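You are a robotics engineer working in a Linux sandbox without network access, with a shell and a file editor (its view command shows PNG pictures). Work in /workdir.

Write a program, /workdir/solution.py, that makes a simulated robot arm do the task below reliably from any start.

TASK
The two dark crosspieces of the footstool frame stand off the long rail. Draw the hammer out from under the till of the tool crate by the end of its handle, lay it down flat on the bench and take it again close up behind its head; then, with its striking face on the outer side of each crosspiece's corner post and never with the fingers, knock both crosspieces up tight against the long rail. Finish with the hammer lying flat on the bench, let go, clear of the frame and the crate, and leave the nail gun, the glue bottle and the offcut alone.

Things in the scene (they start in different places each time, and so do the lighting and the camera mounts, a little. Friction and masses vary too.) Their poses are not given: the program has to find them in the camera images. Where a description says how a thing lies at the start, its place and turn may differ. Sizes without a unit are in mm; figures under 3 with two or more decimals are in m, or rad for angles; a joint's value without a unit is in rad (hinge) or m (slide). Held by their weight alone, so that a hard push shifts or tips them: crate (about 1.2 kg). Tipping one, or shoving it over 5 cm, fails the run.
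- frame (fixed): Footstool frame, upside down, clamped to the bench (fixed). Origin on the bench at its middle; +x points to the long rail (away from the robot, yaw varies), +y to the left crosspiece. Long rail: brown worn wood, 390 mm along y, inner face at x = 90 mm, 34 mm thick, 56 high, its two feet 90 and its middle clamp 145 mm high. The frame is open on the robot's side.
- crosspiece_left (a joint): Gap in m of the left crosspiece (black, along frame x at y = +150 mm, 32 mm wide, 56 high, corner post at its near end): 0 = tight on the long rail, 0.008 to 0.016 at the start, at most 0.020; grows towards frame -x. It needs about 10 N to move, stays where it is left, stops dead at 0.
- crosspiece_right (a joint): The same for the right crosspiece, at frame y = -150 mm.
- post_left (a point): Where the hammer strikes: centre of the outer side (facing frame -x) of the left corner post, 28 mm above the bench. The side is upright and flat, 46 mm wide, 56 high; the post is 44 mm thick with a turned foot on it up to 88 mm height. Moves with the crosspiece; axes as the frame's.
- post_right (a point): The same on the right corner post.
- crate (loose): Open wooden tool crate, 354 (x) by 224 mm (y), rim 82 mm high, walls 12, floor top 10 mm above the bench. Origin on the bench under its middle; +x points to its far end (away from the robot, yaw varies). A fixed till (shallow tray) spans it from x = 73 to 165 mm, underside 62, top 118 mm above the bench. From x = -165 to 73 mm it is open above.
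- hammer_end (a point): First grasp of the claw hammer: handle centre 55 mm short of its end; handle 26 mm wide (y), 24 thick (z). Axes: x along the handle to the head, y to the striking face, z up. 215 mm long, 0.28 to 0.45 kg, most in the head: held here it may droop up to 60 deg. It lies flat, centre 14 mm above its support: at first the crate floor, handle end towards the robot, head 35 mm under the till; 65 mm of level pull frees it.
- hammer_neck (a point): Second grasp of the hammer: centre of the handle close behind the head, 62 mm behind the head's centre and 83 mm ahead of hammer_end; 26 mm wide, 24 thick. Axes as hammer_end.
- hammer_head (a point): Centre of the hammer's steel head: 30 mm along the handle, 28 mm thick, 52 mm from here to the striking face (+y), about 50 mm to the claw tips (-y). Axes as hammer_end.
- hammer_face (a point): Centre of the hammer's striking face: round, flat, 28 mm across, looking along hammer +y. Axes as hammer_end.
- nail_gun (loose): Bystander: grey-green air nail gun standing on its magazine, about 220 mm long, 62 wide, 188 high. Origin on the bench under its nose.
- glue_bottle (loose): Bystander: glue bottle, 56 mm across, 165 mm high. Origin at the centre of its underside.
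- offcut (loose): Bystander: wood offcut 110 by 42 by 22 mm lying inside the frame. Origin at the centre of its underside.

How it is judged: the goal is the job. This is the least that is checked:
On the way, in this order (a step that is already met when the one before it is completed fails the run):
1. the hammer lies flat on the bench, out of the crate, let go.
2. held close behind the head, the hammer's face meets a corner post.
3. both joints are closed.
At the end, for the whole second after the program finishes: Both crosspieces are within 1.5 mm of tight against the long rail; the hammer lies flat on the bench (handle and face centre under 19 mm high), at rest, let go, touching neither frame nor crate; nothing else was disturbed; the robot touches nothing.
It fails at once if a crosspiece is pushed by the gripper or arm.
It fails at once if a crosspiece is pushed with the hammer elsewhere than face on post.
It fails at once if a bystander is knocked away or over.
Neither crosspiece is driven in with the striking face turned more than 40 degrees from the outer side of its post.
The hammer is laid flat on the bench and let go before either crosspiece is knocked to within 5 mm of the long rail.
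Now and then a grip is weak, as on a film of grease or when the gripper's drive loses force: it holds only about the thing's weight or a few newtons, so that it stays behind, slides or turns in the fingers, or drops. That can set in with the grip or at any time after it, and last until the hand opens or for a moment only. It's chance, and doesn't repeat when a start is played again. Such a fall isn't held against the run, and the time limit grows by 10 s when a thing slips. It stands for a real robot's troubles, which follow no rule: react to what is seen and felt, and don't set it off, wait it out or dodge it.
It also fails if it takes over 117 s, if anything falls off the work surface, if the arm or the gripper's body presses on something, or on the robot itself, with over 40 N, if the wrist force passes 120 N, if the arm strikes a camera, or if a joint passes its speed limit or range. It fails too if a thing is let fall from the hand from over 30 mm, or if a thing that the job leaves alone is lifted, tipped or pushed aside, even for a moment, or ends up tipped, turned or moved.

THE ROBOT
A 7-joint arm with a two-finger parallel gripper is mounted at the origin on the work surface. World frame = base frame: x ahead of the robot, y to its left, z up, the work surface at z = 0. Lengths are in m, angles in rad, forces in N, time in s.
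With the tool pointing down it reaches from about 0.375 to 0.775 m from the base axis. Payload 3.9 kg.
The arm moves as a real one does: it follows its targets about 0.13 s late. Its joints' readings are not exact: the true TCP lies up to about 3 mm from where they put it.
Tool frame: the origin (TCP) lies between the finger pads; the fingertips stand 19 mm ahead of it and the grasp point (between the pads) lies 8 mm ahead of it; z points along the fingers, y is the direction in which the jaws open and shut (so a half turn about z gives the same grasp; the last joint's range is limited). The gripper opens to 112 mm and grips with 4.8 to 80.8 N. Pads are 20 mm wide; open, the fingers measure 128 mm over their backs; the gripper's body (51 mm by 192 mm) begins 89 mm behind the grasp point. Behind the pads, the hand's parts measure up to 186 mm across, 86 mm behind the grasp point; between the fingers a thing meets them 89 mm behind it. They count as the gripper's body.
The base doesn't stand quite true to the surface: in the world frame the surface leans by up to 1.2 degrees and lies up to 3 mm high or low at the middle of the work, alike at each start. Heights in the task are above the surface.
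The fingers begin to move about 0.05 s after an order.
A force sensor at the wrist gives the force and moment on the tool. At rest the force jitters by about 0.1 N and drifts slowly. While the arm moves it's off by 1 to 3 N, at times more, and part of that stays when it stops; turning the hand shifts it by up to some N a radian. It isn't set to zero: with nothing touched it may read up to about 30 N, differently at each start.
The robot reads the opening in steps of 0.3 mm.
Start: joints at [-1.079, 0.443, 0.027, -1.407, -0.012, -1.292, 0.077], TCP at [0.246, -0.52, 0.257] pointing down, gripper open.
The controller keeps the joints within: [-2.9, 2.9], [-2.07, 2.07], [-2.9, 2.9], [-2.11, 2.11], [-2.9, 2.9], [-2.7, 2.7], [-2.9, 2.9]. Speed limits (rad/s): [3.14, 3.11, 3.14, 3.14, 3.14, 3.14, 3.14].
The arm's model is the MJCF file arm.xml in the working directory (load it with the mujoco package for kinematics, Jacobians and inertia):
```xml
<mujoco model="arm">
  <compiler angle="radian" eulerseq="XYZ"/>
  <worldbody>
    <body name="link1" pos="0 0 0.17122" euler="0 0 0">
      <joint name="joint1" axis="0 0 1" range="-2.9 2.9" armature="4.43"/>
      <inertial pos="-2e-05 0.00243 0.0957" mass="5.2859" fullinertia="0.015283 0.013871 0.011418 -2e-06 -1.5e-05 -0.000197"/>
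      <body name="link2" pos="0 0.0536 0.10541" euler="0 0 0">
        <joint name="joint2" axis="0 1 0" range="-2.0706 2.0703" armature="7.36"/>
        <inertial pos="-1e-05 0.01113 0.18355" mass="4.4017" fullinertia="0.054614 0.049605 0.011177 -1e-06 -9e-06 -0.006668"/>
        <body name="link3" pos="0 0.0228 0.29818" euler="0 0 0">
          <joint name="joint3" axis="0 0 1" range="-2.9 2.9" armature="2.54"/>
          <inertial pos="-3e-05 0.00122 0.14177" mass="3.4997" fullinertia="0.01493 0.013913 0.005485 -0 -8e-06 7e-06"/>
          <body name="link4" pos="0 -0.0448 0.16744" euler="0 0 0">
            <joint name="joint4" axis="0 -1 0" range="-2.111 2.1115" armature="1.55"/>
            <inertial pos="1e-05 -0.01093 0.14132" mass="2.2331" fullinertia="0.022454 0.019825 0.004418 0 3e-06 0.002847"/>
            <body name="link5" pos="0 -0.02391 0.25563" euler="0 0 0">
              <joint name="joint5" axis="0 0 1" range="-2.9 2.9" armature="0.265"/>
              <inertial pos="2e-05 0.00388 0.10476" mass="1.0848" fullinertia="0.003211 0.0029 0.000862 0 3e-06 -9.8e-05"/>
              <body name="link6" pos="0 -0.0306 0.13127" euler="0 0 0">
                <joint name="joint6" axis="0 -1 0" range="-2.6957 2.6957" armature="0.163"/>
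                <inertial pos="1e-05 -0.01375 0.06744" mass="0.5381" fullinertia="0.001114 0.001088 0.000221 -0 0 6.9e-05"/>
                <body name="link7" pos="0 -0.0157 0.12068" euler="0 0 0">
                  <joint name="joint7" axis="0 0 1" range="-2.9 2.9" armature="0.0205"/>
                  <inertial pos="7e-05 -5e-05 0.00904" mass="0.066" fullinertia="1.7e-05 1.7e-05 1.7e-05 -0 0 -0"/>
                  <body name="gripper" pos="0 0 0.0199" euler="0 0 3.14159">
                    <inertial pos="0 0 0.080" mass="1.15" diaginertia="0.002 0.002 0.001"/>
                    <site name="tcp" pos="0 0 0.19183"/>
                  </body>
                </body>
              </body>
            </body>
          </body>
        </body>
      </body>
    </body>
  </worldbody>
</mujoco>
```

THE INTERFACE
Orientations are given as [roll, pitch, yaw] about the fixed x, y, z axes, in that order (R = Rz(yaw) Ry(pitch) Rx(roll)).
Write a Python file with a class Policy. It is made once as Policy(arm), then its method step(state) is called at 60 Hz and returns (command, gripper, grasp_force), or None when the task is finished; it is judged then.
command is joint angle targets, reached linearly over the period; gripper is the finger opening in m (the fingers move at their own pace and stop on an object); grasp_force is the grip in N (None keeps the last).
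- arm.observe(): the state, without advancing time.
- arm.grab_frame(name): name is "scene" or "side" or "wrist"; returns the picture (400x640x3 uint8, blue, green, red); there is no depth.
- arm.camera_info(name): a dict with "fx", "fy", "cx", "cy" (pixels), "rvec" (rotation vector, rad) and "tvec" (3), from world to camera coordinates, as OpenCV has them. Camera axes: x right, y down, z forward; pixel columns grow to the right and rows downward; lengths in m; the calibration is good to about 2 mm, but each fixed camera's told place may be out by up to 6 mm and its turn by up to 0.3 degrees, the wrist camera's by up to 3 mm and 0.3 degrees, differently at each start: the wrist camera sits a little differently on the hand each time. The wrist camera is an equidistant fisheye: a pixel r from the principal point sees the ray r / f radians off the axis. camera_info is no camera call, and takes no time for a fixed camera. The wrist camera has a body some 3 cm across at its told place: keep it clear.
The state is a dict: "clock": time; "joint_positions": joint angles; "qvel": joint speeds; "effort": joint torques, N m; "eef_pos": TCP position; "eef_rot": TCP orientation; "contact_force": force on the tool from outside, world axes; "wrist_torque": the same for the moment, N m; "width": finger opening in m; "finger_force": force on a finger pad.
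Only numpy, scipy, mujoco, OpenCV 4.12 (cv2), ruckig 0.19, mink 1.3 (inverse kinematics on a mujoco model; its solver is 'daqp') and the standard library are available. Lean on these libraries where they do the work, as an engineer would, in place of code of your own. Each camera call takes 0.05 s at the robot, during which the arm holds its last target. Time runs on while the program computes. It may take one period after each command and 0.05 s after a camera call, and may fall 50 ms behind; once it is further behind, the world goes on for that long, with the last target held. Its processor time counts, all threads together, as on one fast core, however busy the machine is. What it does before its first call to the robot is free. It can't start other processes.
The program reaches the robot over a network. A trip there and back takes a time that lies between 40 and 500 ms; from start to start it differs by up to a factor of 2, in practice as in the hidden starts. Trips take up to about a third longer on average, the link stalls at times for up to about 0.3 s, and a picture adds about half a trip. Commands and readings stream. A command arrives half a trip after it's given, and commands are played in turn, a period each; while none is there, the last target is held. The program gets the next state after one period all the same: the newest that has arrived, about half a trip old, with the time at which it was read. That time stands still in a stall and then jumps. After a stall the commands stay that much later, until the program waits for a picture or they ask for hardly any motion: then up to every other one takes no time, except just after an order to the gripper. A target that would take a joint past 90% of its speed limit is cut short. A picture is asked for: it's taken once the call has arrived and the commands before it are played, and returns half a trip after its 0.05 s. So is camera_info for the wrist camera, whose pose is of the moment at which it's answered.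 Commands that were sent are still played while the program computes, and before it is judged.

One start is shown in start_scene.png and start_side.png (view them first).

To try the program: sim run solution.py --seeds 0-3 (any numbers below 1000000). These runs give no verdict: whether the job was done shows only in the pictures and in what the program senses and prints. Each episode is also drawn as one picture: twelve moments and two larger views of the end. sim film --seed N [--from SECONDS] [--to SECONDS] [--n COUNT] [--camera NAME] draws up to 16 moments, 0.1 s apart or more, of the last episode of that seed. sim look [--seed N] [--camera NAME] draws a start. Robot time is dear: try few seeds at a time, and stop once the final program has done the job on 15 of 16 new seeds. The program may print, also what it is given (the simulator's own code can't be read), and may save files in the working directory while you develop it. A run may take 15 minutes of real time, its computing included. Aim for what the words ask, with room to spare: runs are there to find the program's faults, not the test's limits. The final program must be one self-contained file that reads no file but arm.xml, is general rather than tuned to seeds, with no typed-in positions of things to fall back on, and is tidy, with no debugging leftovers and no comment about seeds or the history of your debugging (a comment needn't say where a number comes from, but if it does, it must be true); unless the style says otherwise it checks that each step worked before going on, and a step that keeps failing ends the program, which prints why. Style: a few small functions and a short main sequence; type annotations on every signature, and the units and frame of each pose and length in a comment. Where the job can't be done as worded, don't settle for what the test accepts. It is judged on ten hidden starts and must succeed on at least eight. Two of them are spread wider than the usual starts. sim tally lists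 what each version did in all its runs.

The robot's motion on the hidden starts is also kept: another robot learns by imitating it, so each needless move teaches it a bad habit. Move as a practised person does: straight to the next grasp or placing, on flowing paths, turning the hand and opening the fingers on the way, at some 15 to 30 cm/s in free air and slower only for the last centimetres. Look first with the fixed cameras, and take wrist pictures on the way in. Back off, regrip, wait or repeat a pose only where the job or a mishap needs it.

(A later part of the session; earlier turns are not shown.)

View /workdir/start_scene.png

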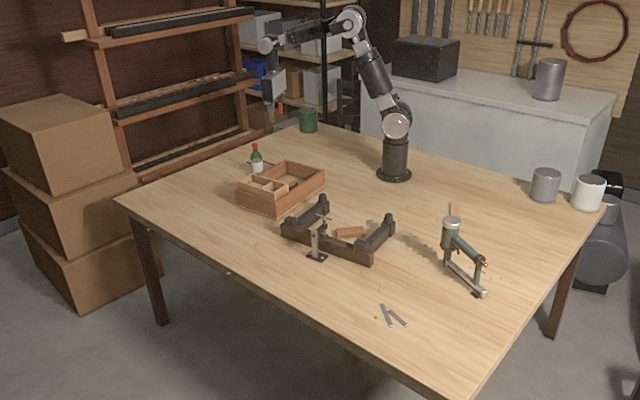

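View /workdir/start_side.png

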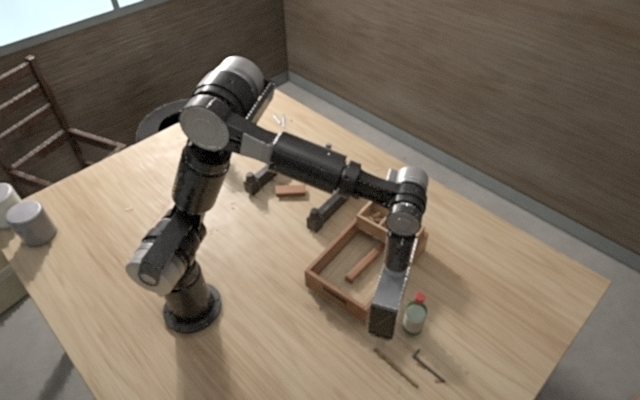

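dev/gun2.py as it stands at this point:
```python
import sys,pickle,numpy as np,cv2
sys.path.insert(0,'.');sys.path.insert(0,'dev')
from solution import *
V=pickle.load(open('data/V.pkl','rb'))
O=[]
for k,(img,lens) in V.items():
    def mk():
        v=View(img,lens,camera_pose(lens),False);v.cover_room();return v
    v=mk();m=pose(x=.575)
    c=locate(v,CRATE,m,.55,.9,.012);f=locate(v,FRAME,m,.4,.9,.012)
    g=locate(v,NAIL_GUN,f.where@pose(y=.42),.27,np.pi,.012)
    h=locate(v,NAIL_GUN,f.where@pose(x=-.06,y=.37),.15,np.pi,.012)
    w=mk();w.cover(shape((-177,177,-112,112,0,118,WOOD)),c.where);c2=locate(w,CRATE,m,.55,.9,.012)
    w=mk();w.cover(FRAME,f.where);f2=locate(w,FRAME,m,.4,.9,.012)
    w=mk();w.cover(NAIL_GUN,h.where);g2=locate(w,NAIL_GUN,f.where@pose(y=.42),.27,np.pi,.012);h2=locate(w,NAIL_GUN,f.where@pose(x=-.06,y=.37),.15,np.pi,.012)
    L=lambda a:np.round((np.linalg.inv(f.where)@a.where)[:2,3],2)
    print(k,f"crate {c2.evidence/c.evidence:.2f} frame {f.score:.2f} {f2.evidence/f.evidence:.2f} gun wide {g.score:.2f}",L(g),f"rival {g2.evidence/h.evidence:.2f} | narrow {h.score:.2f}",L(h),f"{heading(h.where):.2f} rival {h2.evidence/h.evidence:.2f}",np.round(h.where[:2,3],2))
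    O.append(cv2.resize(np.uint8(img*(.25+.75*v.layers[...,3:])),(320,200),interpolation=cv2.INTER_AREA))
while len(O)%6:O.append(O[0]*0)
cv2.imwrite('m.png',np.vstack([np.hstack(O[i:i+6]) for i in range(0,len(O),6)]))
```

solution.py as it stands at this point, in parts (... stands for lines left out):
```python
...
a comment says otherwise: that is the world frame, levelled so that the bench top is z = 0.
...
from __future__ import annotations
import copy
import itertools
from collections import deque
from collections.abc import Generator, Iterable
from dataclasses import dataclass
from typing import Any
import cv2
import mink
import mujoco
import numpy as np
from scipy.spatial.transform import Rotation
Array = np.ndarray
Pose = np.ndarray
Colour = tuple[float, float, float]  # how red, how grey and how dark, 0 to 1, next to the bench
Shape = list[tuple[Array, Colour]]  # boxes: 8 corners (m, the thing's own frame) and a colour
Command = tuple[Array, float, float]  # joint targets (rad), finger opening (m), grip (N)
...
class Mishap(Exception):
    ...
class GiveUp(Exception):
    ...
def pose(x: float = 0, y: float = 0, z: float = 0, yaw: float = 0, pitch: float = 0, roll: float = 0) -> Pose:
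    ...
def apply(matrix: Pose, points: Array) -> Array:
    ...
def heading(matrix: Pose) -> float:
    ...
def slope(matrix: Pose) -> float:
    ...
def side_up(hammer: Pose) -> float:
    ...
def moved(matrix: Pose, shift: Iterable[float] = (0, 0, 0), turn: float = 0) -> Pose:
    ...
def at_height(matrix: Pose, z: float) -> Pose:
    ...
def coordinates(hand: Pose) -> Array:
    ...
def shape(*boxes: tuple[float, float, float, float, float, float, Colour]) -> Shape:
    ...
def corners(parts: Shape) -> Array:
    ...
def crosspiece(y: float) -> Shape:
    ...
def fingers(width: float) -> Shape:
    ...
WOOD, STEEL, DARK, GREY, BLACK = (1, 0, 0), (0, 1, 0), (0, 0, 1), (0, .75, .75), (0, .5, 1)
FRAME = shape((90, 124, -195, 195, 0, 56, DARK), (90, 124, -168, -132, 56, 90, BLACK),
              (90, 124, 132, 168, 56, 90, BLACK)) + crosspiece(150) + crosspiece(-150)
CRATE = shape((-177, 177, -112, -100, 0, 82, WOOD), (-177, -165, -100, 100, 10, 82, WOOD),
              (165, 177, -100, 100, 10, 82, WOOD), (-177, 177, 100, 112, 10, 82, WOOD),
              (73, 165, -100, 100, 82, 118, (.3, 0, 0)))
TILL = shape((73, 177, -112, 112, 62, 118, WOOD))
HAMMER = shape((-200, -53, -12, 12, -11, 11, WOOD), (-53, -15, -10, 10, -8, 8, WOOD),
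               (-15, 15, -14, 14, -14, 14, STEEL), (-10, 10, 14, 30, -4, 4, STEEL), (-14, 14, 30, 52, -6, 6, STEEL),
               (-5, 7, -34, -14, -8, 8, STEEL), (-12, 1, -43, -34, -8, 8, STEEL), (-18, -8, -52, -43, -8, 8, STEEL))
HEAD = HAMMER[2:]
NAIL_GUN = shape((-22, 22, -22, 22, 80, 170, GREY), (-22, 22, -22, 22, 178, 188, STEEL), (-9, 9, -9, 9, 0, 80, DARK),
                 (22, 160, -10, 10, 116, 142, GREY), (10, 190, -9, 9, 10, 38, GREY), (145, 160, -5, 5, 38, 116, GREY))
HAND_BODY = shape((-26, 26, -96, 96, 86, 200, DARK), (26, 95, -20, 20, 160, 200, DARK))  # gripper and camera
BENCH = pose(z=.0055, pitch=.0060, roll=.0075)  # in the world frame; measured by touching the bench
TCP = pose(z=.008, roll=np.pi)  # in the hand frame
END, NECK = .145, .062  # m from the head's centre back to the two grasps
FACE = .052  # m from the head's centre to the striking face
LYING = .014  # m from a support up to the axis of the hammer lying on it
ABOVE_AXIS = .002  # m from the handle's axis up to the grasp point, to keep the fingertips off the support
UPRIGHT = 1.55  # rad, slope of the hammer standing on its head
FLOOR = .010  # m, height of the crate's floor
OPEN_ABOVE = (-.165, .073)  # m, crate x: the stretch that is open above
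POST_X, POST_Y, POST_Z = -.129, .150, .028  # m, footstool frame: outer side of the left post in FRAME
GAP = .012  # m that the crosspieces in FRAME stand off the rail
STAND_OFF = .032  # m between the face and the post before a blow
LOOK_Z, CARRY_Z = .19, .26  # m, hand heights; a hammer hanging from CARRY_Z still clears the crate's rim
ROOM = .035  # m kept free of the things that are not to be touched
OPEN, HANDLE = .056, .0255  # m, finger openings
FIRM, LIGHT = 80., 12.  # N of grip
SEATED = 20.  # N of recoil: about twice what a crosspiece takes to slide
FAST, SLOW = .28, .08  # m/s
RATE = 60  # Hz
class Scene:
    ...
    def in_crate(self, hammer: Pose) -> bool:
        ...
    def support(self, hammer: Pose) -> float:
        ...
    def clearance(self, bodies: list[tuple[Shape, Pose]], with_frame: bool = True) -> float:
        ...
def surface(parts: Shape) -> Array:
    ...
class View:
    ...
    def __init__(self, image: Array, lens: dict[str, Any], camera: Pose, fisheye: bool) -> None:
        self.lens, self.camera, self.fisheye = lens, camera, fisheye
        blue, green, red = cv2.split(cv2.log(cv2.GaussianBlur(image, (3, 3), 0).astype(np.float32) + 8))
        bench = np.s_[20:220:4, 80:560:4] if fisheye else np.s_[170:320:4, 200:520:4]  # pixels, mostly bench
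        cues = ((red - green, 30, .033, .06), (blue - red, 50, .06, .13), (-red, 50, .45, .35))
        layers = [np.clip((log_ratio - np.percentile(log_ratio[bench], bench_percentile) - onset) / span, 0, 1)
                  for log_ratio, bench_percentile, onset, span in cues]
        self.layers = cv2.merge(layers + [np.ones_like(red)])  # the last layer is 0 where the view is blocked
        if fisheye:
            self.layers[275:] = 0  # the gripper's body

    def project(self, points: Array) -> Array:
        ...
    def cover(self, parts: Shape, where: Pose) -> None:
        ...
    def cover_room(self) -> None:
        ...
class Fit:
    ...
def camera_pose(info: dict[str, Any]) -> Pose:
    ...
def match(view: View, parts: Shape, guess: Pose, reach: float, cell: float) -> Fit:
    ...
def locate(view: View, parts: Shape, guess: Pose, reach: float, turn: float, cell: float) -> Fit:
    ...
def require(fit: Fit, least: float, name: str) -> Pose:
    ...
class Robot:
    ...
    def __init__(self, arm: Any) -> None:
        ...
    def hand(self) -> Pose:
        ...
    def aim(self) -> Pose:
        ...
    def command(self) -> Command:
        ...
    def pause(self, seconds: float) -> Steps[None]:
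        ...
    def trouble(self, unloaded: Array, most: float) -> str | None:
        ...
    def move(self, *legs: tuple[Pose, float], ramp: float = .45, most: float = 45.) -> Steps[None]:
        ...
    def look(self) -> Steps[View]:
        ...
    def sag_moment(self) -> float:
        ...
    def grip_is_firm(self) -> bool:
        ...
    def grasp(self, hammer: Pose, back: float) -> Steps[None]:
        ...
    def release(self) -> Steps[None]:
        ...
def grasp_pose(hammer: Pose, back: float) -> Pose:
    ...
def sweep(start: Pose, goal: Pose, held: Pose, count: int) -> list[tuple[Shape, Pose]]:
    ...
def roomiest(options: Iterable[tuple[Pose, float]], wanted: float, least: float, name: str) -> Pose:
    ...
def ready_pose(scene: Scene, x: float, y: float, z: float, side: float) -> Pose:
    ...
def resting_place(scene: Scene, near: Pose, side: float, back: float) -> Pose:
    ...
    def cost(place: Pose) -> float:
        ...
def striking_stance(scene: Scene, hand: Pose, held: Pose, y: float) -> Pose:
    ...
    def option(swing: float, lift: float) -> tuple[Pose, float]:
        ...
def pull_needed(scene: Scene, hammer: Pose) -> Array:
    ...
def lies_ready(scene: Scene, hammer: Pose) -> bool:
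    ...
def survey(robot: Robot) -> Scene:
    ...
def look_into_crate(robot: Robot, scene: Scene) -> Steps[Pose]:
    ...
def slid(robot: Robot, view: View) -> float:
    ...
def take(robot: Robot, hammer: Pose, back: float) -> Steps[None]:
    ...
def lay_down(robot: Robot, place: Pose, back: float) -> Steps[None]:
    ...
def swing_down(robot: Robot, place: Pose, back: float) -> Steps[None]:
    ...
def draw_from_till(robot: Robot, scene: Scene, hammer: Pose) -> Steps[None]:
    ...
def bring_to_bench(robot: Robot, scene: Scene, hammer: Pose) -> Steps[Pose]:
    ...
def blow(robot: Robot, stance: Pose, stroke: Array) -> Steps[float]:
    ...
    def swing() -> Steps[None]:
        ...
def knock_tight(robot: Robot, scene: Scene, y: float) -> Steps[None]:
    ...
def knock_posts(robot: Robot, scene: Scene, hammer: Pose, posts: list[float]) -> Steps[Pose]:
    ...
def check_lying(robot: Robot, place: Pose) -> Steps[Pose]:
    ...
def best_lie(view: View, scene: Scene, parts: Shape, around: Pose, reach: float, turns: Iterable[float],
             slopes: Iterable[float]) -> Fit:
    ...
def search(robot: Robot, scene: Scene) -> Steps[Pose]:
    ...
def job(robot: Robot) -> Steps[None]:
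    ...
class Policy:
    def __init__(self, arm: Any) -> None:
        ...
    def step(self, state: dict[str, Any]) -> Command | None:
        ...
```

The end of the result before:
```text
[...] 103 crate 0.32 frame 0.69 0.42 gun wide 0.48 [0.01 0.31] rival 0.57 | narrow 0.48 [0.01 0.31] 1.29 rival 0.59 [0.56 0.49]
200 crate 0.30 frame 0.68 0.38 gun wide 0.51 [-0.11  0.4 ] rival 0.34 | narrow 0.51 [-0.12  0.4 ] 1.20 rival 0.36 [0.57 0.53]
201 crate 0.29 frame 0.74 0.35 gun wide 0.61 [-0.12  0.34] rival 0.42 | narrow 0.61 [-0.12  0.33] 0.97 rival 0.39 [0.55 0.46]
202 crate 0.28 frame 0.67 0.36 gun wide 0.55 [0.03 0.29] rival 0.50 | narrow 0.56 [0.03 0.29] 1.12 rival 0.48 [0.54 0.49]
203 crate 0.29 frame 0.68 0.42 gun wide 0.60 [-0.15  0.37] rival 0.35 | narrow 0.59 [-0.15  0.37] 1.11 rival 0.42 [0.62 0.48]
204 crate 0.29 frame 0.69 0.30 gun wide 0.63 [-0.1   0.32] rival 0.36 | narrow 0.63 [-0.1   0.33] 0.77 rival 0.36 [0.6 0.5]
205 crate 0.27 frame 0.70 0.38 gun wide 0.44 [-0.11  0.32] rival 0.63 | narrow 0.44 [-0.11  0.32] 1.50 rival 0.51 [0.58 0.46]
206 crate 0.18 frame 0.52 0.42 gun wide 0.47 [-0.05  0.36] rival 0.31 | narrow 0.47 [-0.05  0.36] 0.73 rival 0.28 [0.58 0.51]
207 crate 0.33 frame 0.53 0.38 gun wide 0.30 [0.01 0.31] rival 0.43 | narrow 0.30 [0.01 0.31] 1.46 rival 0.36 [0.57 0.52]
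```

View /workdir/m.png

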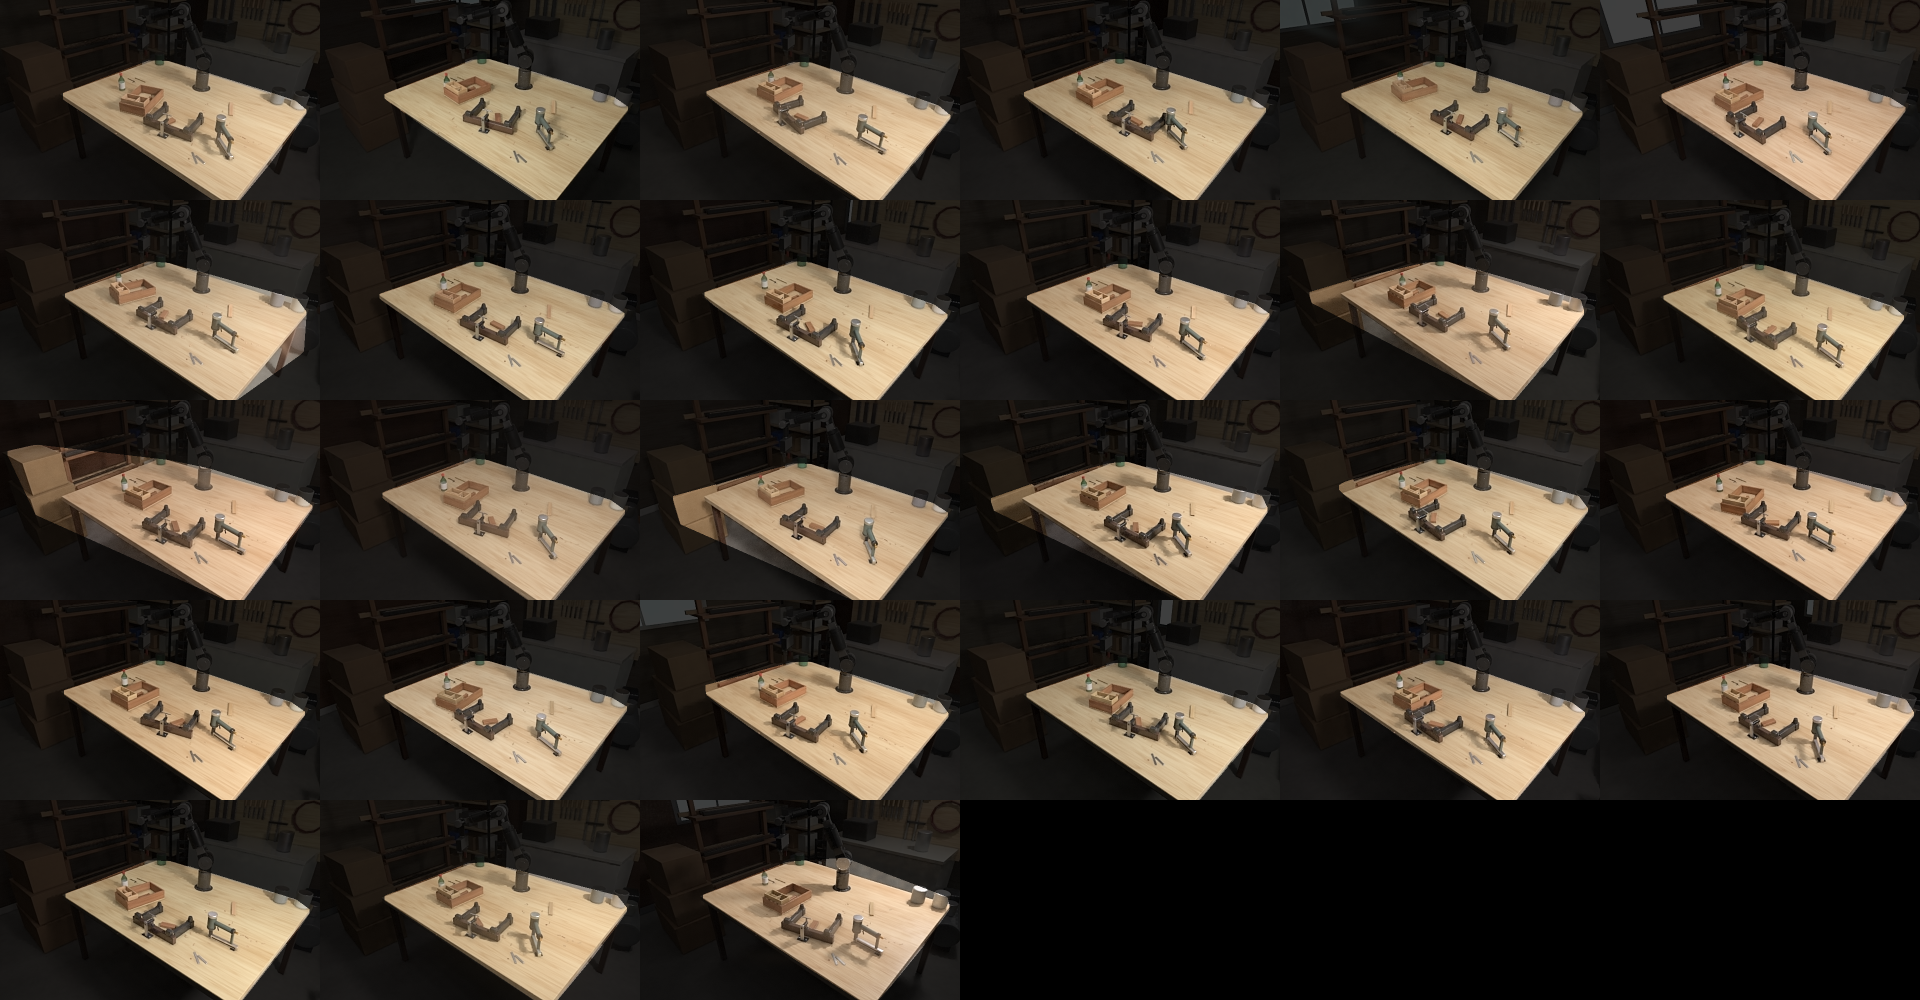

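```bash
cd /workdir && cat > dev/gun3.py <<'P'
import sys,pickle,numpy as np,cv2
sys.path.insert(0,'.')
from solution import *
from multiprocessing import Pool
cv2.setNumThreads(1)
V=pickle.load(open('data/V.pkl','rb'))
def sv(img,lens,mode):
    v=View(img,lens,camera_pose(lens),False);v.cover_room();m=pose(x=.575)
    c=locate(v,CRATE,m,.55,.9,.012)
    if mode&1: v.cover(CRATE,c.where)
    f=locate(v,FRAME,m,.4,.9,.012)
    if mode&2: v.cover(FRAME,f.where)
    g=locate(v,NAIL_GUN,f.where@pose(y=.42),.27,np.pi,.012)
    return c,f,g
def one(k):
    img,lens=V[k];ref=sv(img,lens,0);out=[]
    for gam in (1,.85,.7,1.3):
        im=np.uint8(255*(img/255.)**gam)
        for mode in (0,3):
            r=sv(im,lens,mode)
            out.append(' '.join(f"{1000*np.linalg.norm((a.where-b.where)[:2,3]):3.0f}" for a,b in zip(r,ref))+f" ({r[1].score:.2f} {r[2].score:.2f})")
    return f"{k:>3} "+' |'.join(out)
with Pool(8) as p: print('\n'.join(p.map(one,V)))
P
python dev/gun3.py
```

```text
  0   0   0   0 (0.50 0.41) |  0   0   0 (0.50 0.41) |  3   0   0 (0.34 0.30) |  3   0   0 (0.34 0.30) |  3 449 433 (0.14 0.25) |  3 449 433 (0.14 0.25) |  0   5   4 (0.68 0.56) |  0   4   3 (0.70 0.56)
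  1   0   0   0 (0.60 0.61) |  0   0   0 (0.60 0.61) |  5   4   1 (0.48 0.51) |  5   4   1 (0.48 0.51) |  5   7   2 (0.32 0.40) |  5   7   2 (0.32 0.40) |  4   5   4 (0.77 0.77) |  4   5   4 (0.77 0.77)
 10   0   0   0 (0.44 0.34) |  0   0   0 (0.44 0.34) |  0 322 475 (0.26 0.17) |  0 322 569 (0.26 0.26) |  5 469 447 (0.18 0.38) |  5 469 447 (0.18 0.38) |  3   2   5 (0.63 0.51) |  3   6  10 (0.63 0.51)
 11   0   0   0 (0.65 0.49) |  0   0   4 (0.65 0.55) |  3   3   4 (0.56 0.41) |  3   3   0 (0.56 0.47) |  3   3   1 (0.40 0.30) |  3   3   4 (0.40 0.36) |  6   1   2 (0.70 0.62) |  6   1   5 (0.70 0.67)
 12   0   0   0 (0.57 0.54) |  0   0   0 (0.57 0.54) |  3   2   1 (0.44 0.44) |  3   2   1 (0.44 0.44) |  3   6   2 (0.27 0.33) |  3   6   6 (0.27 0.33) |  4   2   1 (0.69 0.70) |  4   2   1 (0.69 0.70)
 13   0   0   0 (0.71 0.55) |  0   0   0 (0.71 0.55) |  0   0   6 (0.59 0.45) |  0   0   6 (0.59 0.45) |  4   0   0 (0.38 0.33) |  4   0   0 (0.38 0.33) |  3   0   4 (0.78 0.68) |  3   0   4 (0.79 0.68)
  8   0   0   0 (0.53 0.36) |  0   0   0 (0.53 0.36) |  2   9   2 (0.37 0.26) |  2   9   2 (0.37 0.26) |  2   8   6 (0.19 0.16) |  2   8   6 (0.19 0.16) |  4   3   2 (0.68 0.53) |  4   3   2 (0.68 0.53)
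  9   0   0   0 (0.67 0.44) |  0   0   0 (0.67 0.44) |  0   2   2 (0.57 0.35) |  0   2   2 (0.57 0.35) |  0   2   2 (0.37 0.26) |  0   2   2 (0.37 0.26) |  2   4   4 (0.77 0.61) |  2   4   4 (0.77 0.61)
  2   0   0   0 (0.70 0.64) |  0   0   0 (0.70 0.64) |  5   4   4 (0.61 0.57) |  5   4   4 (0.61 0.57) |  6   4   1 (0.44 0.45) |  6   4   1 (0.44 0.45) |  5   0   0 (0.73 0.74) |  5   0   0 (0.74 0.74)
  3   0   0   0 (0.69 0.53) |  0   0   0 (0.69 0.53) |  3   4   1 (0.59 0.45) |  3   4   1 (0.59 0.45) |  3   4   2 (0.41 0.33) |  3   4   2 (0.41 0.33) |  0   4   1 (0.76 0.65) |  0   4   1 (0.76 0.65)
  6   0   0   0 (0.57 0.45) |  0   6   2 (0.57 0.45) |  2   4   2 (0.46 0.34) |  2   4   2 (0.46 0.34) |  4   6   2 (0.30 0.21) |  4   6   2 (0.30 0.21) |  0   3   4 (0.68 0.58) |  0   3   4 (0.68 0.58)
  4   0   0   0 (0.51 0.36) |  0   4   4 (0.51 0.36) |  0   4   4 (0.35 0.26) |  0   4   4 (0.35 0.26) |  0 355 510 (0.28 0.26) |  0 355 358 (0.28 0.31) |  0   4   2 (0.69 0.53) |  0   6   2 (0.70 0.53)
  7   0   0   0 (0.62 0.48) |  0   0   0 (0.62 0.48) |  0   4   1 (0.48 0.38) |  0   4   1 (0.48 0.38) |  3 308 527 (0.25 0.24) |  3 308 449 (0.25 0.19) |  0   4   1 (0.74 0.59) |  0   4   1 (0.74 0.60)
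 14   0   0   0 (0.26 0.37) |  0   2   4 (0.25 0.37) |  4 434 593 (0.19 0.25) |  4 583 1104 (0.22 0.31) |  3 581 1134 (0.09 0.26) |  3 580 1134 (0.15 0.20) |  4   4   1 (0.51 0.52) |  4   4   1 (0.50 0.52)
  5   0   0   0 (0.63 0.63) |  0   0   0 (0.63 0.63) |  0   0   2 (0.50 0.55) |  0   0   2 (0.50 0.55) |  0   1   1 (0.32 0.45) |  0   1   1 (0.32 0.45) |  2   2   2 (0.77 0.75) |  2   2   2 (0.77 0.75)
100   0   0   0 (0.73 0.66) |  0   0   0 (0.73 0.66) |  1   3   1 (0.67 0.59) |  1   3   1 (0.67 0.59) |  5   6   1 (0.55 0.48) |  5   6   2 (0.55 0.48) |  3   0   0 (0.75 0.71) |  3   0   0 (0.75 0.72)
101   0   0   0 (0.73 0.58) |  0   2   3 (0.73 0.58) |  3   1   3 (0.65 0.50) |  3   3   6 (0.64 0.50) |  1   4   4 (0.47 0.37) |  1   4   4 (0.47 0.37) |  4   5   3 (0.75 0.66) |  4   5   3 (0.76 0.66)
102   0   0   0 (0.70 0.58) |  0   4   5 (0.71 0.58) |  0   3   4 (0.61 0.50) |  0   3   4 (0.62 0.50) |  4   3   1 (0.46 0.39) |  4   5   4 (0.46 0.39) |  4   2   8 (0.77 0.66) |  4   2   9 (0.78 0.66)
103   0   0   0 (0.69 0.48) |  0   0   0 (0.69 0.48) |  0   2   2 (0.59 0.40) |  0   2   2 (0.59 0.40) |  0   6   6 (0.42 0.25) |  0   6   4 (0.42 0.29) |  0   1   4 (0.77 0.60) |  0   1   4 (0.77 0.60)
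200   0   0   0 (0.68 0.51) |  0   2   3 (0.68 0.52) |  2   2   3 (0.56 0.41) |  2   2   3 (0.56 0.41) |  2   2   3 (0.37 0.28) |  2   2   3 (0.37 0.28) |  0   4   2 (0.75 0.66) |  0   0   0 (0.77 0.66)
201   0   0   0 (0.74 0.61) |  0   0   0 (0.74 0.61) |  1   2   4 (0.66 0.54) |  1   2   4 (0.66 0.54) |  5   9   7 (0.51 0.41) |  5   9   7 (0.51 0.41) |  4   0   7 (0.79 0.68) |  4   0   7 (0.79 0.68)
202   0   0   0 (0.67 0.55) |  0   0   0 (0.67 0.56) |  0   0   3 (0.59 0.47) |  0   0   3 (0.59 0.47) |  0   0   3 (0.42 0.35) |  0   0   3 (0.42 0.35) |  1   2   1 (0.73 0.64) |  1   2   1 (0.73 0.65)
203   0   0   0 (0.68 0.60) |  0   4   1 (0.69 0.60) |  0   0   0 (0.61 0.51) |  0   0   0 (0.62 0.51) |  0   3   4 (0.46 0.37) |  0   3   1 (0.45 0.37) |  4   4   3 (0.69 0.68) |  4   1   2 (0.72 0.68)
204   0   0   0 (0.69 0.63) |  0   0   0 (0.69 0.63) |  0   2   8 (0.62 0.56) |  0   2   8 (0.62 0.56) |  4   8   6 (0.47 0.45) |  4   8   6 (0.47 0.45) |  2   1   6 (0.73 0.70) |  2   1   6 (0.74 0.70)
205   0   0   0 (0.70 0.44) |  0   0   0 (0.70 0.44) |  0   0   0 (0.63 0.35) |  0   0   0 (0.63 0.35) |  3   0   3 (0.48 0.26) |  3   0   3 (0.48 0.26) |  2   3   2 (0.74 0.57) |  2   3   2 (0.74 0.57)
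206   0   0   0 (0.52 0.47) |  0   0   0 (0.52 0.47) |  0   4   3 (0.37 0.37) |  0   4   3 (0.37 0.37) |  6 318 504 (0.24 0.44) |  6 318 504 (0.24 0.44) |  0   6   2 (0.69 0.63) |  0   6   2 (0.69 0.63)
207   0   0   0 (0.53 0.30) |  0   0   0 (0.53 0.30) |  3   4   1 (0.44 0.24) |  3   4   1 (0.44 0.24) |  2  10 425 (0.32 0.60) |  2  10 425 (0.32 0.60) |  6   5   5 (0.65 0.43) |  6   5   5 (0.65 0.43)
```

```bash
cd /workdir && cat > dev/gun3.py <<'P'
import sys,pickle,numpy as np,cv2
sys.path.insert(0,'.')
from solution import *
from multiprocessing import Pool
cv2.setNumThreads(1)
V=pickle.load(open('data/V.pkl','rb'))
def sv(img,lens):
    v=View(img,lens,camera_pose(lens),False);v.cover_room();m=pose(x=.575)
    c=locate(v,CRATE,m,.55,.9,.012)
    f=locate(v,FRAME,m,.4,.9,.012)
    g=locate(v,NAIL_GUN,f.where@pose(y=.42),.27,np.pi,.012)
    v.cover(FRAME,f.where);f2=locate(v,FRAME,m,.4,.9,.012)
    return c,f,g,f2.evidence/f.evidence
def one(k):
    img,lens=V[k];ref=sv(img,lens);out=[]
    for gam in eval(sys.argv[1]):
        im=np.uint8(255*(img/255.)**gam)
        r=sv(im,lens)
        out.append(' '.join(f"{1000*np.linalg.norm((a.where-b.where)[:2,3]):3.0f}" for a,b in zip(r[:3],ref))+f" ({r[1].score:.2f} {r[3]:.2f} {r[2].score:.2f})")
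    return f"{k:>3} "+' |'.join(out)
with Pool(8) as p: print('\n'.join(p.map(one,V)))
P
python dev/gun3.py 1.3,1.6,2,2.5,3; grep -A32 'seed 14' runs/f.txt
```

```text
  0   0   5   4 (0.68 0.39 0.56) |  3   8   1 (0.76 0.42 0.64) |  4   8   3 (0.77 0.45 0.71) | 65  11  12 (0.66 0.43 0.58) | 20 290  15 (0.43 1.30 0.69)
  1   4   5   4 (0.77 0.44 0.77) |  9   5   5 (0.86 0.40 0.87) | 12   5   9 (0.87 0.39 0.92) |371   4 340 (0.55 0.28 0.40) |443  54 375 (0.38 0.26 0.42)
 10   3   2   5 (0.63 0.44 0.51) |  6   7  11 (0.67 0.46 0.60) |  8   4  10 (0.68 0.48 0.67) | 31   0   4 (0.72 0.46 0.78) |960  30 427 (0.51 0.28 0.31)
 11   6   1   2 (0.70 0.39 0.62) |  9   3   3 (0.71 0.43 0.67) | 22   7   2 (0.72 0.44 0.71) | 18   6   5 (0.68 0.51 0.74) |329  63 163 (0.40 0.30 0.60)
 12   4   2   1 (0.69 0.49 0.70) | 11   9   4 (0.75 0.45 0.79) | 10  10   3 (0.79 0.42 0.83) | 15   5   4 (0.78 0.47 0.85) |451  63 392 (0.18 0.26 0.38)
 13   3   0   4 (0.78 0.40 0.68) |  3   2   2 (0.79 0.41 0.74) |  5   5   3 (0.82 0.41 0.77) | 10   7   3 (0.63 0.72 0.80) | 12 348 149 (0.30 1.19 0.58)
  8   4   3   2 (0.68 0.35 0.53) |  1   3   2 (0.72 0.34 0.60) |  4   5   6 (0.73 0.41 0.66) | 33  12  25 (0.59 0.47 0.50) | 38  15 303 (0.53 0.58 0.31)
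  9   2   4   4 (0.77 0.39 0.61) |  4   4   4 (0.79 0.41 0.71) |  5   4  10 (0.82 0.36 0.79) |602   7 286 (0.57 0.36 0.45) |132  61 388 (0.41 0.23 0.48)
  2   5   0   0 (0.73 0.32 0.74) |  8   4   1 (0.74 0.34 0.80) | 15   6   1 (0.75 0.33 0.85) | 21 194   3 (0.57 0.94 0.69) | 30 189   2 (0.55 0.60 0.71)
  3   0   4   1 (0.76 0.40 0.65) |  1   4   0 (0.77 0.39 0.71) | 20   4   8 (0.72 0.47 0.62) | 21   6  10 (0.67 0.48 0.70) |369   7  36 (0.62 0.56 0.71)
  6   0   3   4 (0.68 0.37 0.58) |  4   7   2 (0.69 0.33 0.62) |  6   4   3 (0.69 0.30 0.67) | 13   2   4 (0.61 0.79 0.81) |767  37  48 (0.47 0.49 0.58)
  4   0   4   2 (0.69 0.37 0.53) |  1   9   1 (0.73 0.39 0.61) |  3   4   7 (0.74 0.40 0.66) |  9   4   1 (0.77 0.39 0.78) | 21 310 141 (0.47 0.81 0.35)
  7   0   4   1 (0.74 0.39 0.59) |  0   7   6 (0.76 0.45 0.64) |  2   6   2 (0.74 0.44 0.73) |  4  91   3 (0.56 0.91 0.80) |  5  98   1 (0.55 0.93 0.83)
 14   4   4   1 (0.51 0.55 0.52) |  4   3   6 (0.66 0.45 0.64) |  7   5   5 (0.77 0.37 0.76) |  2   2   6 (0.84 0.29 0.84) | 14   7   4 (0.81 0.47 0.89)
  5   2   2   2 (0.77 0.42 0.75) |  3   7   6 (0.80 0.42 0.81) |  5   8   4 (0.84 0.30 0.84) |  7   8   4 (0.85 0.36 0.86) | 13   9   7 (0.73 0.55 0.85)
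100   3   0   0 (0.75 0.31 0.71) |  0   1   1 (0.74 0.37 0.76) |  1   3   3 (0.72 0.44 0.82) | 20  11  18 (0.51 0.66 0.67) |492 163  14 (0.62 0.48 0.67)
101   4   5   3 (0.75 0.28 0.66) |  4   2   4 (0.74 0.31 0.70) | 12   6   3 (0.73 0.42 0.75) | 21 338  12 (0.38 1.08 0.65) | 25 278   3 (0.48 1.11 0.87)
102   4   2   8 (0.77 0.39 0.66) |  4   6   1 (0.78 0.42 0.72) |  5   6   0 (0.78 0.42 0.80) | 20   3   3 (0.68 0.68 0.83) |338 217 147 (0.56 0.68 0.37)
103   0   1   4 (0.77 0.42 0.60) |  0   3   5 (0.79 0.41 0.68) | 21   3 188 (0.72 0.47 0.46) | 23   4 193 (0.66 0.49 0.47) | 12  64   2 (0.57 0.97 0.82)
200   0   4   2 (0.75 0.37 0.66) |  0   4   2 (0.77 0.40 0.72) |  6   5   3 (0.78 0.40 0.76) | 28   6   3 (0.71 0.51 0.81) | 32   4   6 (0.69 0.58 0.83)
201   4   0   7 (0.79 0.29 0.68) | 11   4   5 (0.79 0.39 0.71) | 14   2   6 (0.80 0.41 0.78) | 15   8  12 (0.77 0.33 0.85) |978 398 478 (0.03 1.19 0.24)
202   1   2   1 (0.73 0.38 0.64) |  6   3   5 (0.74 0.33 0.68) | 23   3   5 (0.76 0.37 0.75) | 20   6   7 (0.73 0.40 0.83) |109  17 148 (0.54 0.84 0.59)
203   4   4   3 (0.69 0.41 0.68) |  4   7   3 (0.68 0.46 0.73) |  5   8   4 (0.69 0.35 0.80) | 18 265   9 (0.49 0.87 0.64) | 12 280 762 (0.43 1.01 0.57)
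204   2   1   6 (0.73 0.43 0.70) |  6   1   6 (0.72 0.49 0.74) | 10   1   3 (0.72 0.51 0.81) | 17   4   3 (0.69 0.86 0.84) |347 240   2 (0.56 0.71 0.72)
205   2   3   2 (0.74 0.40 0.57) |  1   6   5 (0.75 0.44 0.65) |  4   8   4 (0.76 0.36 0.74) | 14 187   5 (0.42 1.06 0.83) | 23 189   5 (0.38 1.28 0.85)
206   0   6   2 (0.69 0.32 0.63) |  4   7   2 (0.73 0.30 0.71) |  6   7   2 (0.74 0.36 0.77) |  5   9   1 (0.75 0.39 0.85) | 19   9 195 (0.62 0.55 0.67)
207   6   5   5 (0.65 0.43 0.43) |  5   4   8 (0.71 0.37 0.50) | 14   5   6 (0.76 0.44 0.57) | 20   3   4 (0.78 0.52 0.68) | 32   8   6 (0.77 0.51 0.77)
seed 14: ran (37.83 s, 0.91 s of it while the program computed)
  peaks (forces smoothed over 0.04 s; joint_speed as a share of its limit): {'wrist_N': 26.13, 'joint_speed': 0.54}
  printed:
      0.2 v0 crate 0.73 d=(-60.0,-191.2,0.169) at (0.515,-0.191,0.17) lag 0.0 cpu 0.16
      0.2 v0 frame 0.26 d=(58.6,181.3,0.319) at (0.634,0.181,0.32) lag 0.0 cpu 0.14
      0.2 v0 gun 0.37 d=(47.0,-32.3,0.694) at (0.557,0.564,1.01) lag 0.0 cpu 0.20
      3.7 v1 crate 0.59 d=(-18.0,-19.3,0.000) at (0.500,-0.213,0.17) lag 0.7 cpu 0.15
      3.7 v1 hammer 0.76 d=(2.1,1.7,-0.087) at (0.609,-0.193,0.08) lag 0.7 cpu 0.20
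      7.7 v2 hammer 0.69 d=(4.6,0.0,0.000) at (0.150,0.000,0.00) lag 0.9 cpu 0.04
     11.2 v3 hammer 0.68 d=(3.0,0.0,0.000) at (0.148,0.000,0.00) lag 2.2 cpu 0.04
     11.2 v3 frame 0.57 d=(0.1,2.7,-0.035) at (0.618,0.162,0.28) lag 2.2 cpu 0.13
     14.9 v4 hammer 0.68 d=(-0.7,-0.0,-0.008) at (0.427,0.029,-1.29) lag 0.8 cpu 0.09
     14.9 v4 hammer 0.61 d=(-0.7,-0.0,0.008) at (0.427,0.029,-1.29) lag 0.8 cpu 0.07
          stance -0.15 yaw -1.57 slope -0.00 gun [0.047 0.388] cpu 0.02
     18.4 v5 hammer 0.55 d=(0.0,-0.4,0.000) at (0.062,-0.000,0.00) lag 0.7 cpu 0.05
     18.4 v5 post 0.41 d=(10.9,-0.0,-0.000) at (0.671,0.021,0.28) lag 0.7 cpu 0.04
     19.0 finger force 5.6 width 0.0258
     20.1 BLOW stroke 61.0 went 60.4 recoil 4.0 wmax 31.0
    the grip gave way under a blow: laying it down for a new grip
     20.6 finger force 5.0 width 0.0258
     22.7 v6 hammer 0.68 d=(5.0,0.0,-0.008) at (0.443,-0.025,-1.29) lag 1.2 cpu 0.12
     22.7 v6 hammer 0.61 d=(3.4,-0.0,0.008) at (0.442,-0.023,-1.29) lag 1.2 cpu 0.10
          stance -0.15 yaw -1.57 slope -0.00 gun [0.047 0.388] cpu 0.01
     25.9 v7 hammer 0.58 d=(-1.0,0.0,0.000) at (0.061,0.000,0.00) lag 0.7 cpu 0.05
     25.9 v7 post 0.40 d=(10.4,0.0,-0.000) at (0.670,0.021,0.28) lag 0.7 cpu 0.05
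     27.6 BLOW stroke 61.0 went 53.5 recoil 17.9 wmax 25.5
     29.3 BLOW stroke 69.0 went 54.2 recoil 25.3 wmax 25.5
          stance 0.15 yaw -1.57 slope -0.00 gun [0.047 0.388] cpu 0.01
     31.9 v8 hammer 0.54 d=(-1.0,0.0,0.000) at (0.061,0.000,0.00) lag 0.9 cpu 0.04
     31.9 v8 post 0.38 d=(-0.0,1.4,-0.000) at (0.576,0.307,0.28) lag 0.9 cpu 0.03
     33.5 BLOW stroke 61.0 went 49.4 recoil 23.5 wmax 25.5
     36.2 v9 hammer 0.67 d=(-0.8,-1.8,-0.008) at (0.355,0.268,-1.29) lag 1.5 cpu 0.08
     36.2 v9 hammer 0.59 d=(-0.8,1.8,0.008) at (0.355,0.268,-1.29) lag 1.5 cpu 0.09
--
seed 14 drawn, picture: /workdir/pics/film_38_14.png
1 run
```

```bash
cd /workdir && python - <<'P'
s=open('solution.py').read()
old=s[s.index("        layers = [np.clip((log_ratio"):s.index("        self.layers = cv2.merge")]
s=s.replace(old,'''        gain = 1. if fisheye else 1.3  # things look paler from the fixed camera
        layers = [np.clip((gain * (log_ratio - np.percentile(log_ratio[bench], percentile)) - onset) / span, 0, 1)
                  for log_ratio, percentile, onset, span in cues]
''')
open('solution.py','w').write(s)
P
awk 'length>120' solution.py; python dev/gun3.py .7,.85,1,1.2,1.4; python dev/gun2.py | cut -c1-75
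```

```text
  0   0   5   4 (0.42 0.44 0.35) |  0   3   3 (0.58 0.41 0.48) |  0   0   0 (0.67 0.40 0.56) |  0   3   4 (0.74 0.42 0.63) |  3   3   6 (0.76 0.45 0.66)
  1   4   5   6 (0.53 0.57 0.55) |  1   1   3 (0.66 0.48 0.68) |  0   0   0 (0.76 0.44 0.77) |  5   0   4 (0.84 0.41 0.85) |  8   0   8 (0.87 0.40 0.89)
 10   3   6   7 (0.35 0.58 0.28) |  1   2   3 (0.53 0.48 0.41) |  0   0   0 (0.63 0.44 0.51) |  4   6   3 (0.66 0.36 0.58) |  9   6   3 (0.66 0.48 0.62)
 11   6   0   2 (0.60 0.34 0.45) |  5   0   0 (0.67 0.36 0.55) |  0   0   0 (0.69 0.39 0.62) |  8   2   1 (0.69 0.43 0.66) |  9   3   5 (0.69 0.46 0.68)
 12   4   4   1 (0.50 0.58 0.48) |  6   0   0 (0.63 0.50 0.61) |  0   0   0 (0.69 0.48 0.70) |  3   7   2 (0.72 0.47 0.78) |  1   6   2 (0.74 0.45 0.80)
 13   3   4   2 (0.65 0.43 0.49) |  3   4   2 (0.75 0.39 0.61) |  0   0   0 (0.78 0.39 0.68) |  4   2   1 (0.79 0.41 0.72) |  2   2   2 (0.79 0.40 0.74)
  8   4   8   2 (0.44 0.45 0.30) |  3   3   2 (0.60 0.40 0.44) |  0   0   0 (0.68 0.35 0.53) |  4   0   3 (0.71 0.34 0.59) |  2   4   5 (0.71 0.33 0.63)
  9   2   4   4 (0.62 0.43 0.39) |  2   4   6 (0.72 0.38 0.51) |  0   0   0 (0.76 0.38 0.60) |  2   0   6 (0.78 0.39 0.69) |  4   0   4 (0.79 0.38 0.74)
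  2   5   4   3 (0.65 0.39 0.60) |  5   0   0 (0.72 0.30 0.69) |  0   0   0 (0.73 0.32 0.74) |  4   0   0 (0.73 0.35 0.78) | 12   4   0 (0.73 0.36 0.81)
  3   0   4   1 (0.64 0.42 0.48) |  0   0   2 (0.73 0.39 0.58) |  0   0   0 (0.76 0.39 0.64) |  1   2   1 (0.77 0.39 0.69) |  1   2   1 (0.77 0.28 0.72)
  6   4   3   3 (0.52 0.51 0.39) |  0   1   1 (0.63 0.40 0.52) |  0   0   0 (0.67 0.37 0.58) |  0   4   5 (0.69 0.34 0.60) |  4   4   5 (0.67 0.33 0.62)
  4   0   8   4 (0.43 0.45 0.30) |  0   4   1 (0.60 0.38 0.43) |  0   0   0 (0.68 0.37 0.53) |  1   0   0 (0.72 0.39 0.60) |  1   6   1 (0.72 0.40 0.64)
  7   0   6   4 (0.54 0.52 0.43) |  4   0   1 (0.68 0.41 0.53) |  0   0   0 (0.74 0.41 0.59) |  0   3   3 (0.75 0.46 0.63) |  2   1   1 (0.74 0.47 0.65)
 14   4   5   5 (0.19 0.88 0.33) |  0   4   5 (0.35 0.56 0.42) |  0   0   0 (0.50 0.55 0.52) |  0   2   4 (0.63 0.44 0.63) |  6   3   1 (0.71 0.40 0.71)
  5   2   2   2 (0.56 0.51 0.58) |  4   5   7 (0.69 0.43 0.68) |  0   0   0 (0.76 0.41 0.75) |  1   4   4 (0.79 0.42 0.79) |  3   7   7 (0.80 0.42 0.83)
100   2   3   1 (0.69 0.41 0.62) |  2   1   1 (0.74 0.38 0.68) |  0   0   0 (0.75 0.31 0.70) |  4   0   6 (0.72 0.37 0.72) |  2   3   3 (0.69 0.42 0.75)
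101   1   2   3 (0.68 0.41 0.54) |  4   0   0 (0.74 0.34 0.61) |  0   0   0 (0.75 0.29 0.66) |  4   4   4 (0.73 0.32 0.68) |  6   4   3 (0.71 0.43 0.70)
102   4   3   2 (0.66 0.35 0.54) |  4   2   3 (0.73 0.36 0.62) |  0   0   0 (0.76 0.39 0.65) |  5   4   3 (0.77 0.42 0.69) |  4   2   1 (0.76 0.42 0.72)
103   0   5   5 (0.63 0.43 0.43) |  0   4   2 (0.72 0.41 0.53) |  0   0   0 (0.77 0.29 0.60) |  0   2   2 (0.78 0.41 0.66) |  0   2   2 (0.78 0.30 0.69)
200   2   4   4 (0.61 0.42 0.46) |  0   0   4 (0.71 0.37 0.58) |  0   0   0 (0.75 0.36 0.66) |  0   0   0 (0.76 0.33 0.71) |  1   6   2 (0.77 0.38 0.73)
201   4   4   3 (0.70 0.45 0.57) |  2   0   4 (0.77 0.26 0.64) |  0   0   0 (0.79 0.30 0.66) |  5   4   3 (0.78 0.39 0.68) |  8   4   4 (0.77 0.42 0.69)
202   1   2   4 (0.63 0.38 0.51) |  1   0   0 (0.70 0.37 0.59) |  0   0   0 (0.73 0.38 0.63) |  1   2   6 (0.73 0.39 0.66) | 10   2   6 (0.73 0.33 0.68)
203   5   0   3 (0.65 0.41 0.54) |  4   0   3 (0.69 0.37 0.63) |  0   0   0 (0.69 0.42 0.68) |  1   1   2 (0.67 0.46 0.71) |  4   2   6 (0.66 0.48 0.74)
204   2   3   2 (0.66 0.37 0.59) |  3   0   4 (0.71 0.38 0.65) |  0   0   0 (0.73 0.43 0.69) |  4   0   9 (0.72 0.49 0.72) |  5   0   9 (0.70 0.52 0.74)
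205   1   3   2 (0.67 0.39 0.40) |  1   3   2 (0.72 0.37 0.49) |  0   0   0 (0.73 0.33 0.57) |  3   0   7 (0.73 0.36 0.63) |  3   4   5 (0.72 0.43 0.67)
206   0   5   4 (0.45 0.43 0.42) |  0   4  10 (0.60 0.41 0.54) |  0   0   0 (0.68 0.32 0.63) |  4   0   8 (0.72 0.24 0.69) |  6   0  10 (0.73 0.33 0.73)
207   6   7   9 (0.48 0.34 0.26) |  6   2   3 (0.58 0.44 0.35) |  0   0   0 (0.65 0.43 0.42) |  1   0   2 (0.71 0.38 0.49) |  4   0   2 (0.72 0.33 0.52)
0 crate 0.25 frame 0.67 0.40 gun wide 0.56 [-0.    0.33] rival 0.41 | narro
1 crate 0.44 frame 0.76 0.44 gun wide 0.77 [0.02 0.33] rival 0.50 | narrow 
10 crate 0.35 frame 0.63 0.44 gun wide 0.51 [-0.19  0.44] rival 0.34 | narr
11 crate 0.27 frame 0.69 0.39 gun wide 0.62 [-0.03  0.23] rival 0.39 | narr
12 crate 0.35 frame 0.69 0.48 gun wide 0.70 [-0.11  0.26] rival 0.31 | narr
13 crate 0.33 frame 0.78 0.39 gun wide 0.68 [-0.16  0.36] rival 0.38 | narr
8 crate 0.34 frame 0.68 0.35 gun wide 0.53 [-0.05  0.4 ] rival 0.40 | narro
9 crate 0.28 frame 0.76 0.38 gun wide 0.60 [-0.02  0.33] rival 0.40 | narro
2 crate 0.36 frame 0.73 0.32 gun wide 0.74 [-0.05  0.33] rival 0.39 | narro
3 crate 0.37 frame 0.76 0.39 gun wide 0.64 [0.01 0.37] rival 0.43 | narrow 
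6 crate 0.34 frame 0.67 0.37 gun wide 0.58 [-0.11  0.42] rival 0.38 | narro
4 crate 0.50 frame 0.68 0.37 gun wide 0.53 [-0.1   0.38] rival 0.44 | narro
7 crate 0.29 frame 0.74 0.41 gun wide 0.59 [-0.06  0.29] rival 0.45 | narro
14 crate 0.33 frame 0.50 0.55 gun wide 0.52 [0.05 0.39] rival 0.39 | narrow
5 crate 0.30 frame 0.76 0.41 gun wide 0.75 [-0.07  0.4 ] rival 0.39 | narro
100 crate 0.29 frame 0.75 0.31 gun wide 0.70 [-0.1   0.27] rival 0.35 | nar
101 crate 0.29 frame 0.75 0.29 gun wide 0.66 [-0.2   0.38] rival 0.37 | nar
102 crate 0.32 frame 0.76 0.39 gun wide 0.65 [0.  0.3] rival 0.35 | narrow 
103 crate 0.37 frame 0.77 0.29 gun wide 0.60 [0.01 0.31] rival 0.55 | narro
200 crate 0.34 frame 0.75 0.36 gun wide 0.66 [-0.11  0.4 ] rival 0.34 | nar
201 crate 0.36 frame 0.79 0.30 gun wide 0.66 [-0.11  0.33] rival 0.44 | nar
202 crate 0.34 frame 0.73 0.38 gun wide 0.63 [0.02 0.29] rival 0.51 | narro
203 crate 0.37 frame 0.69 0.42 gun wide 0.68 [-0.15  0.37] rival 0.38 | nar
204 crate 0.33 frame 0.73 0.43 gun wide 0.69 [-0.09  0.33] rival 0.38 | nar
205 crate 0.35 frame 0.73 0.33 gun wide 0.57 [-0.11  0.32] rival 0.42 | nar
206 crate 0.27 frame 0.68 0.32 gun wide 0.63 [-0.07  0.36] rival 0.33 | nar
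207 crate 0.42 frame 0.65 0.43 gun wide 0.42 [0.   0.31] rival 0.46 | narro
```

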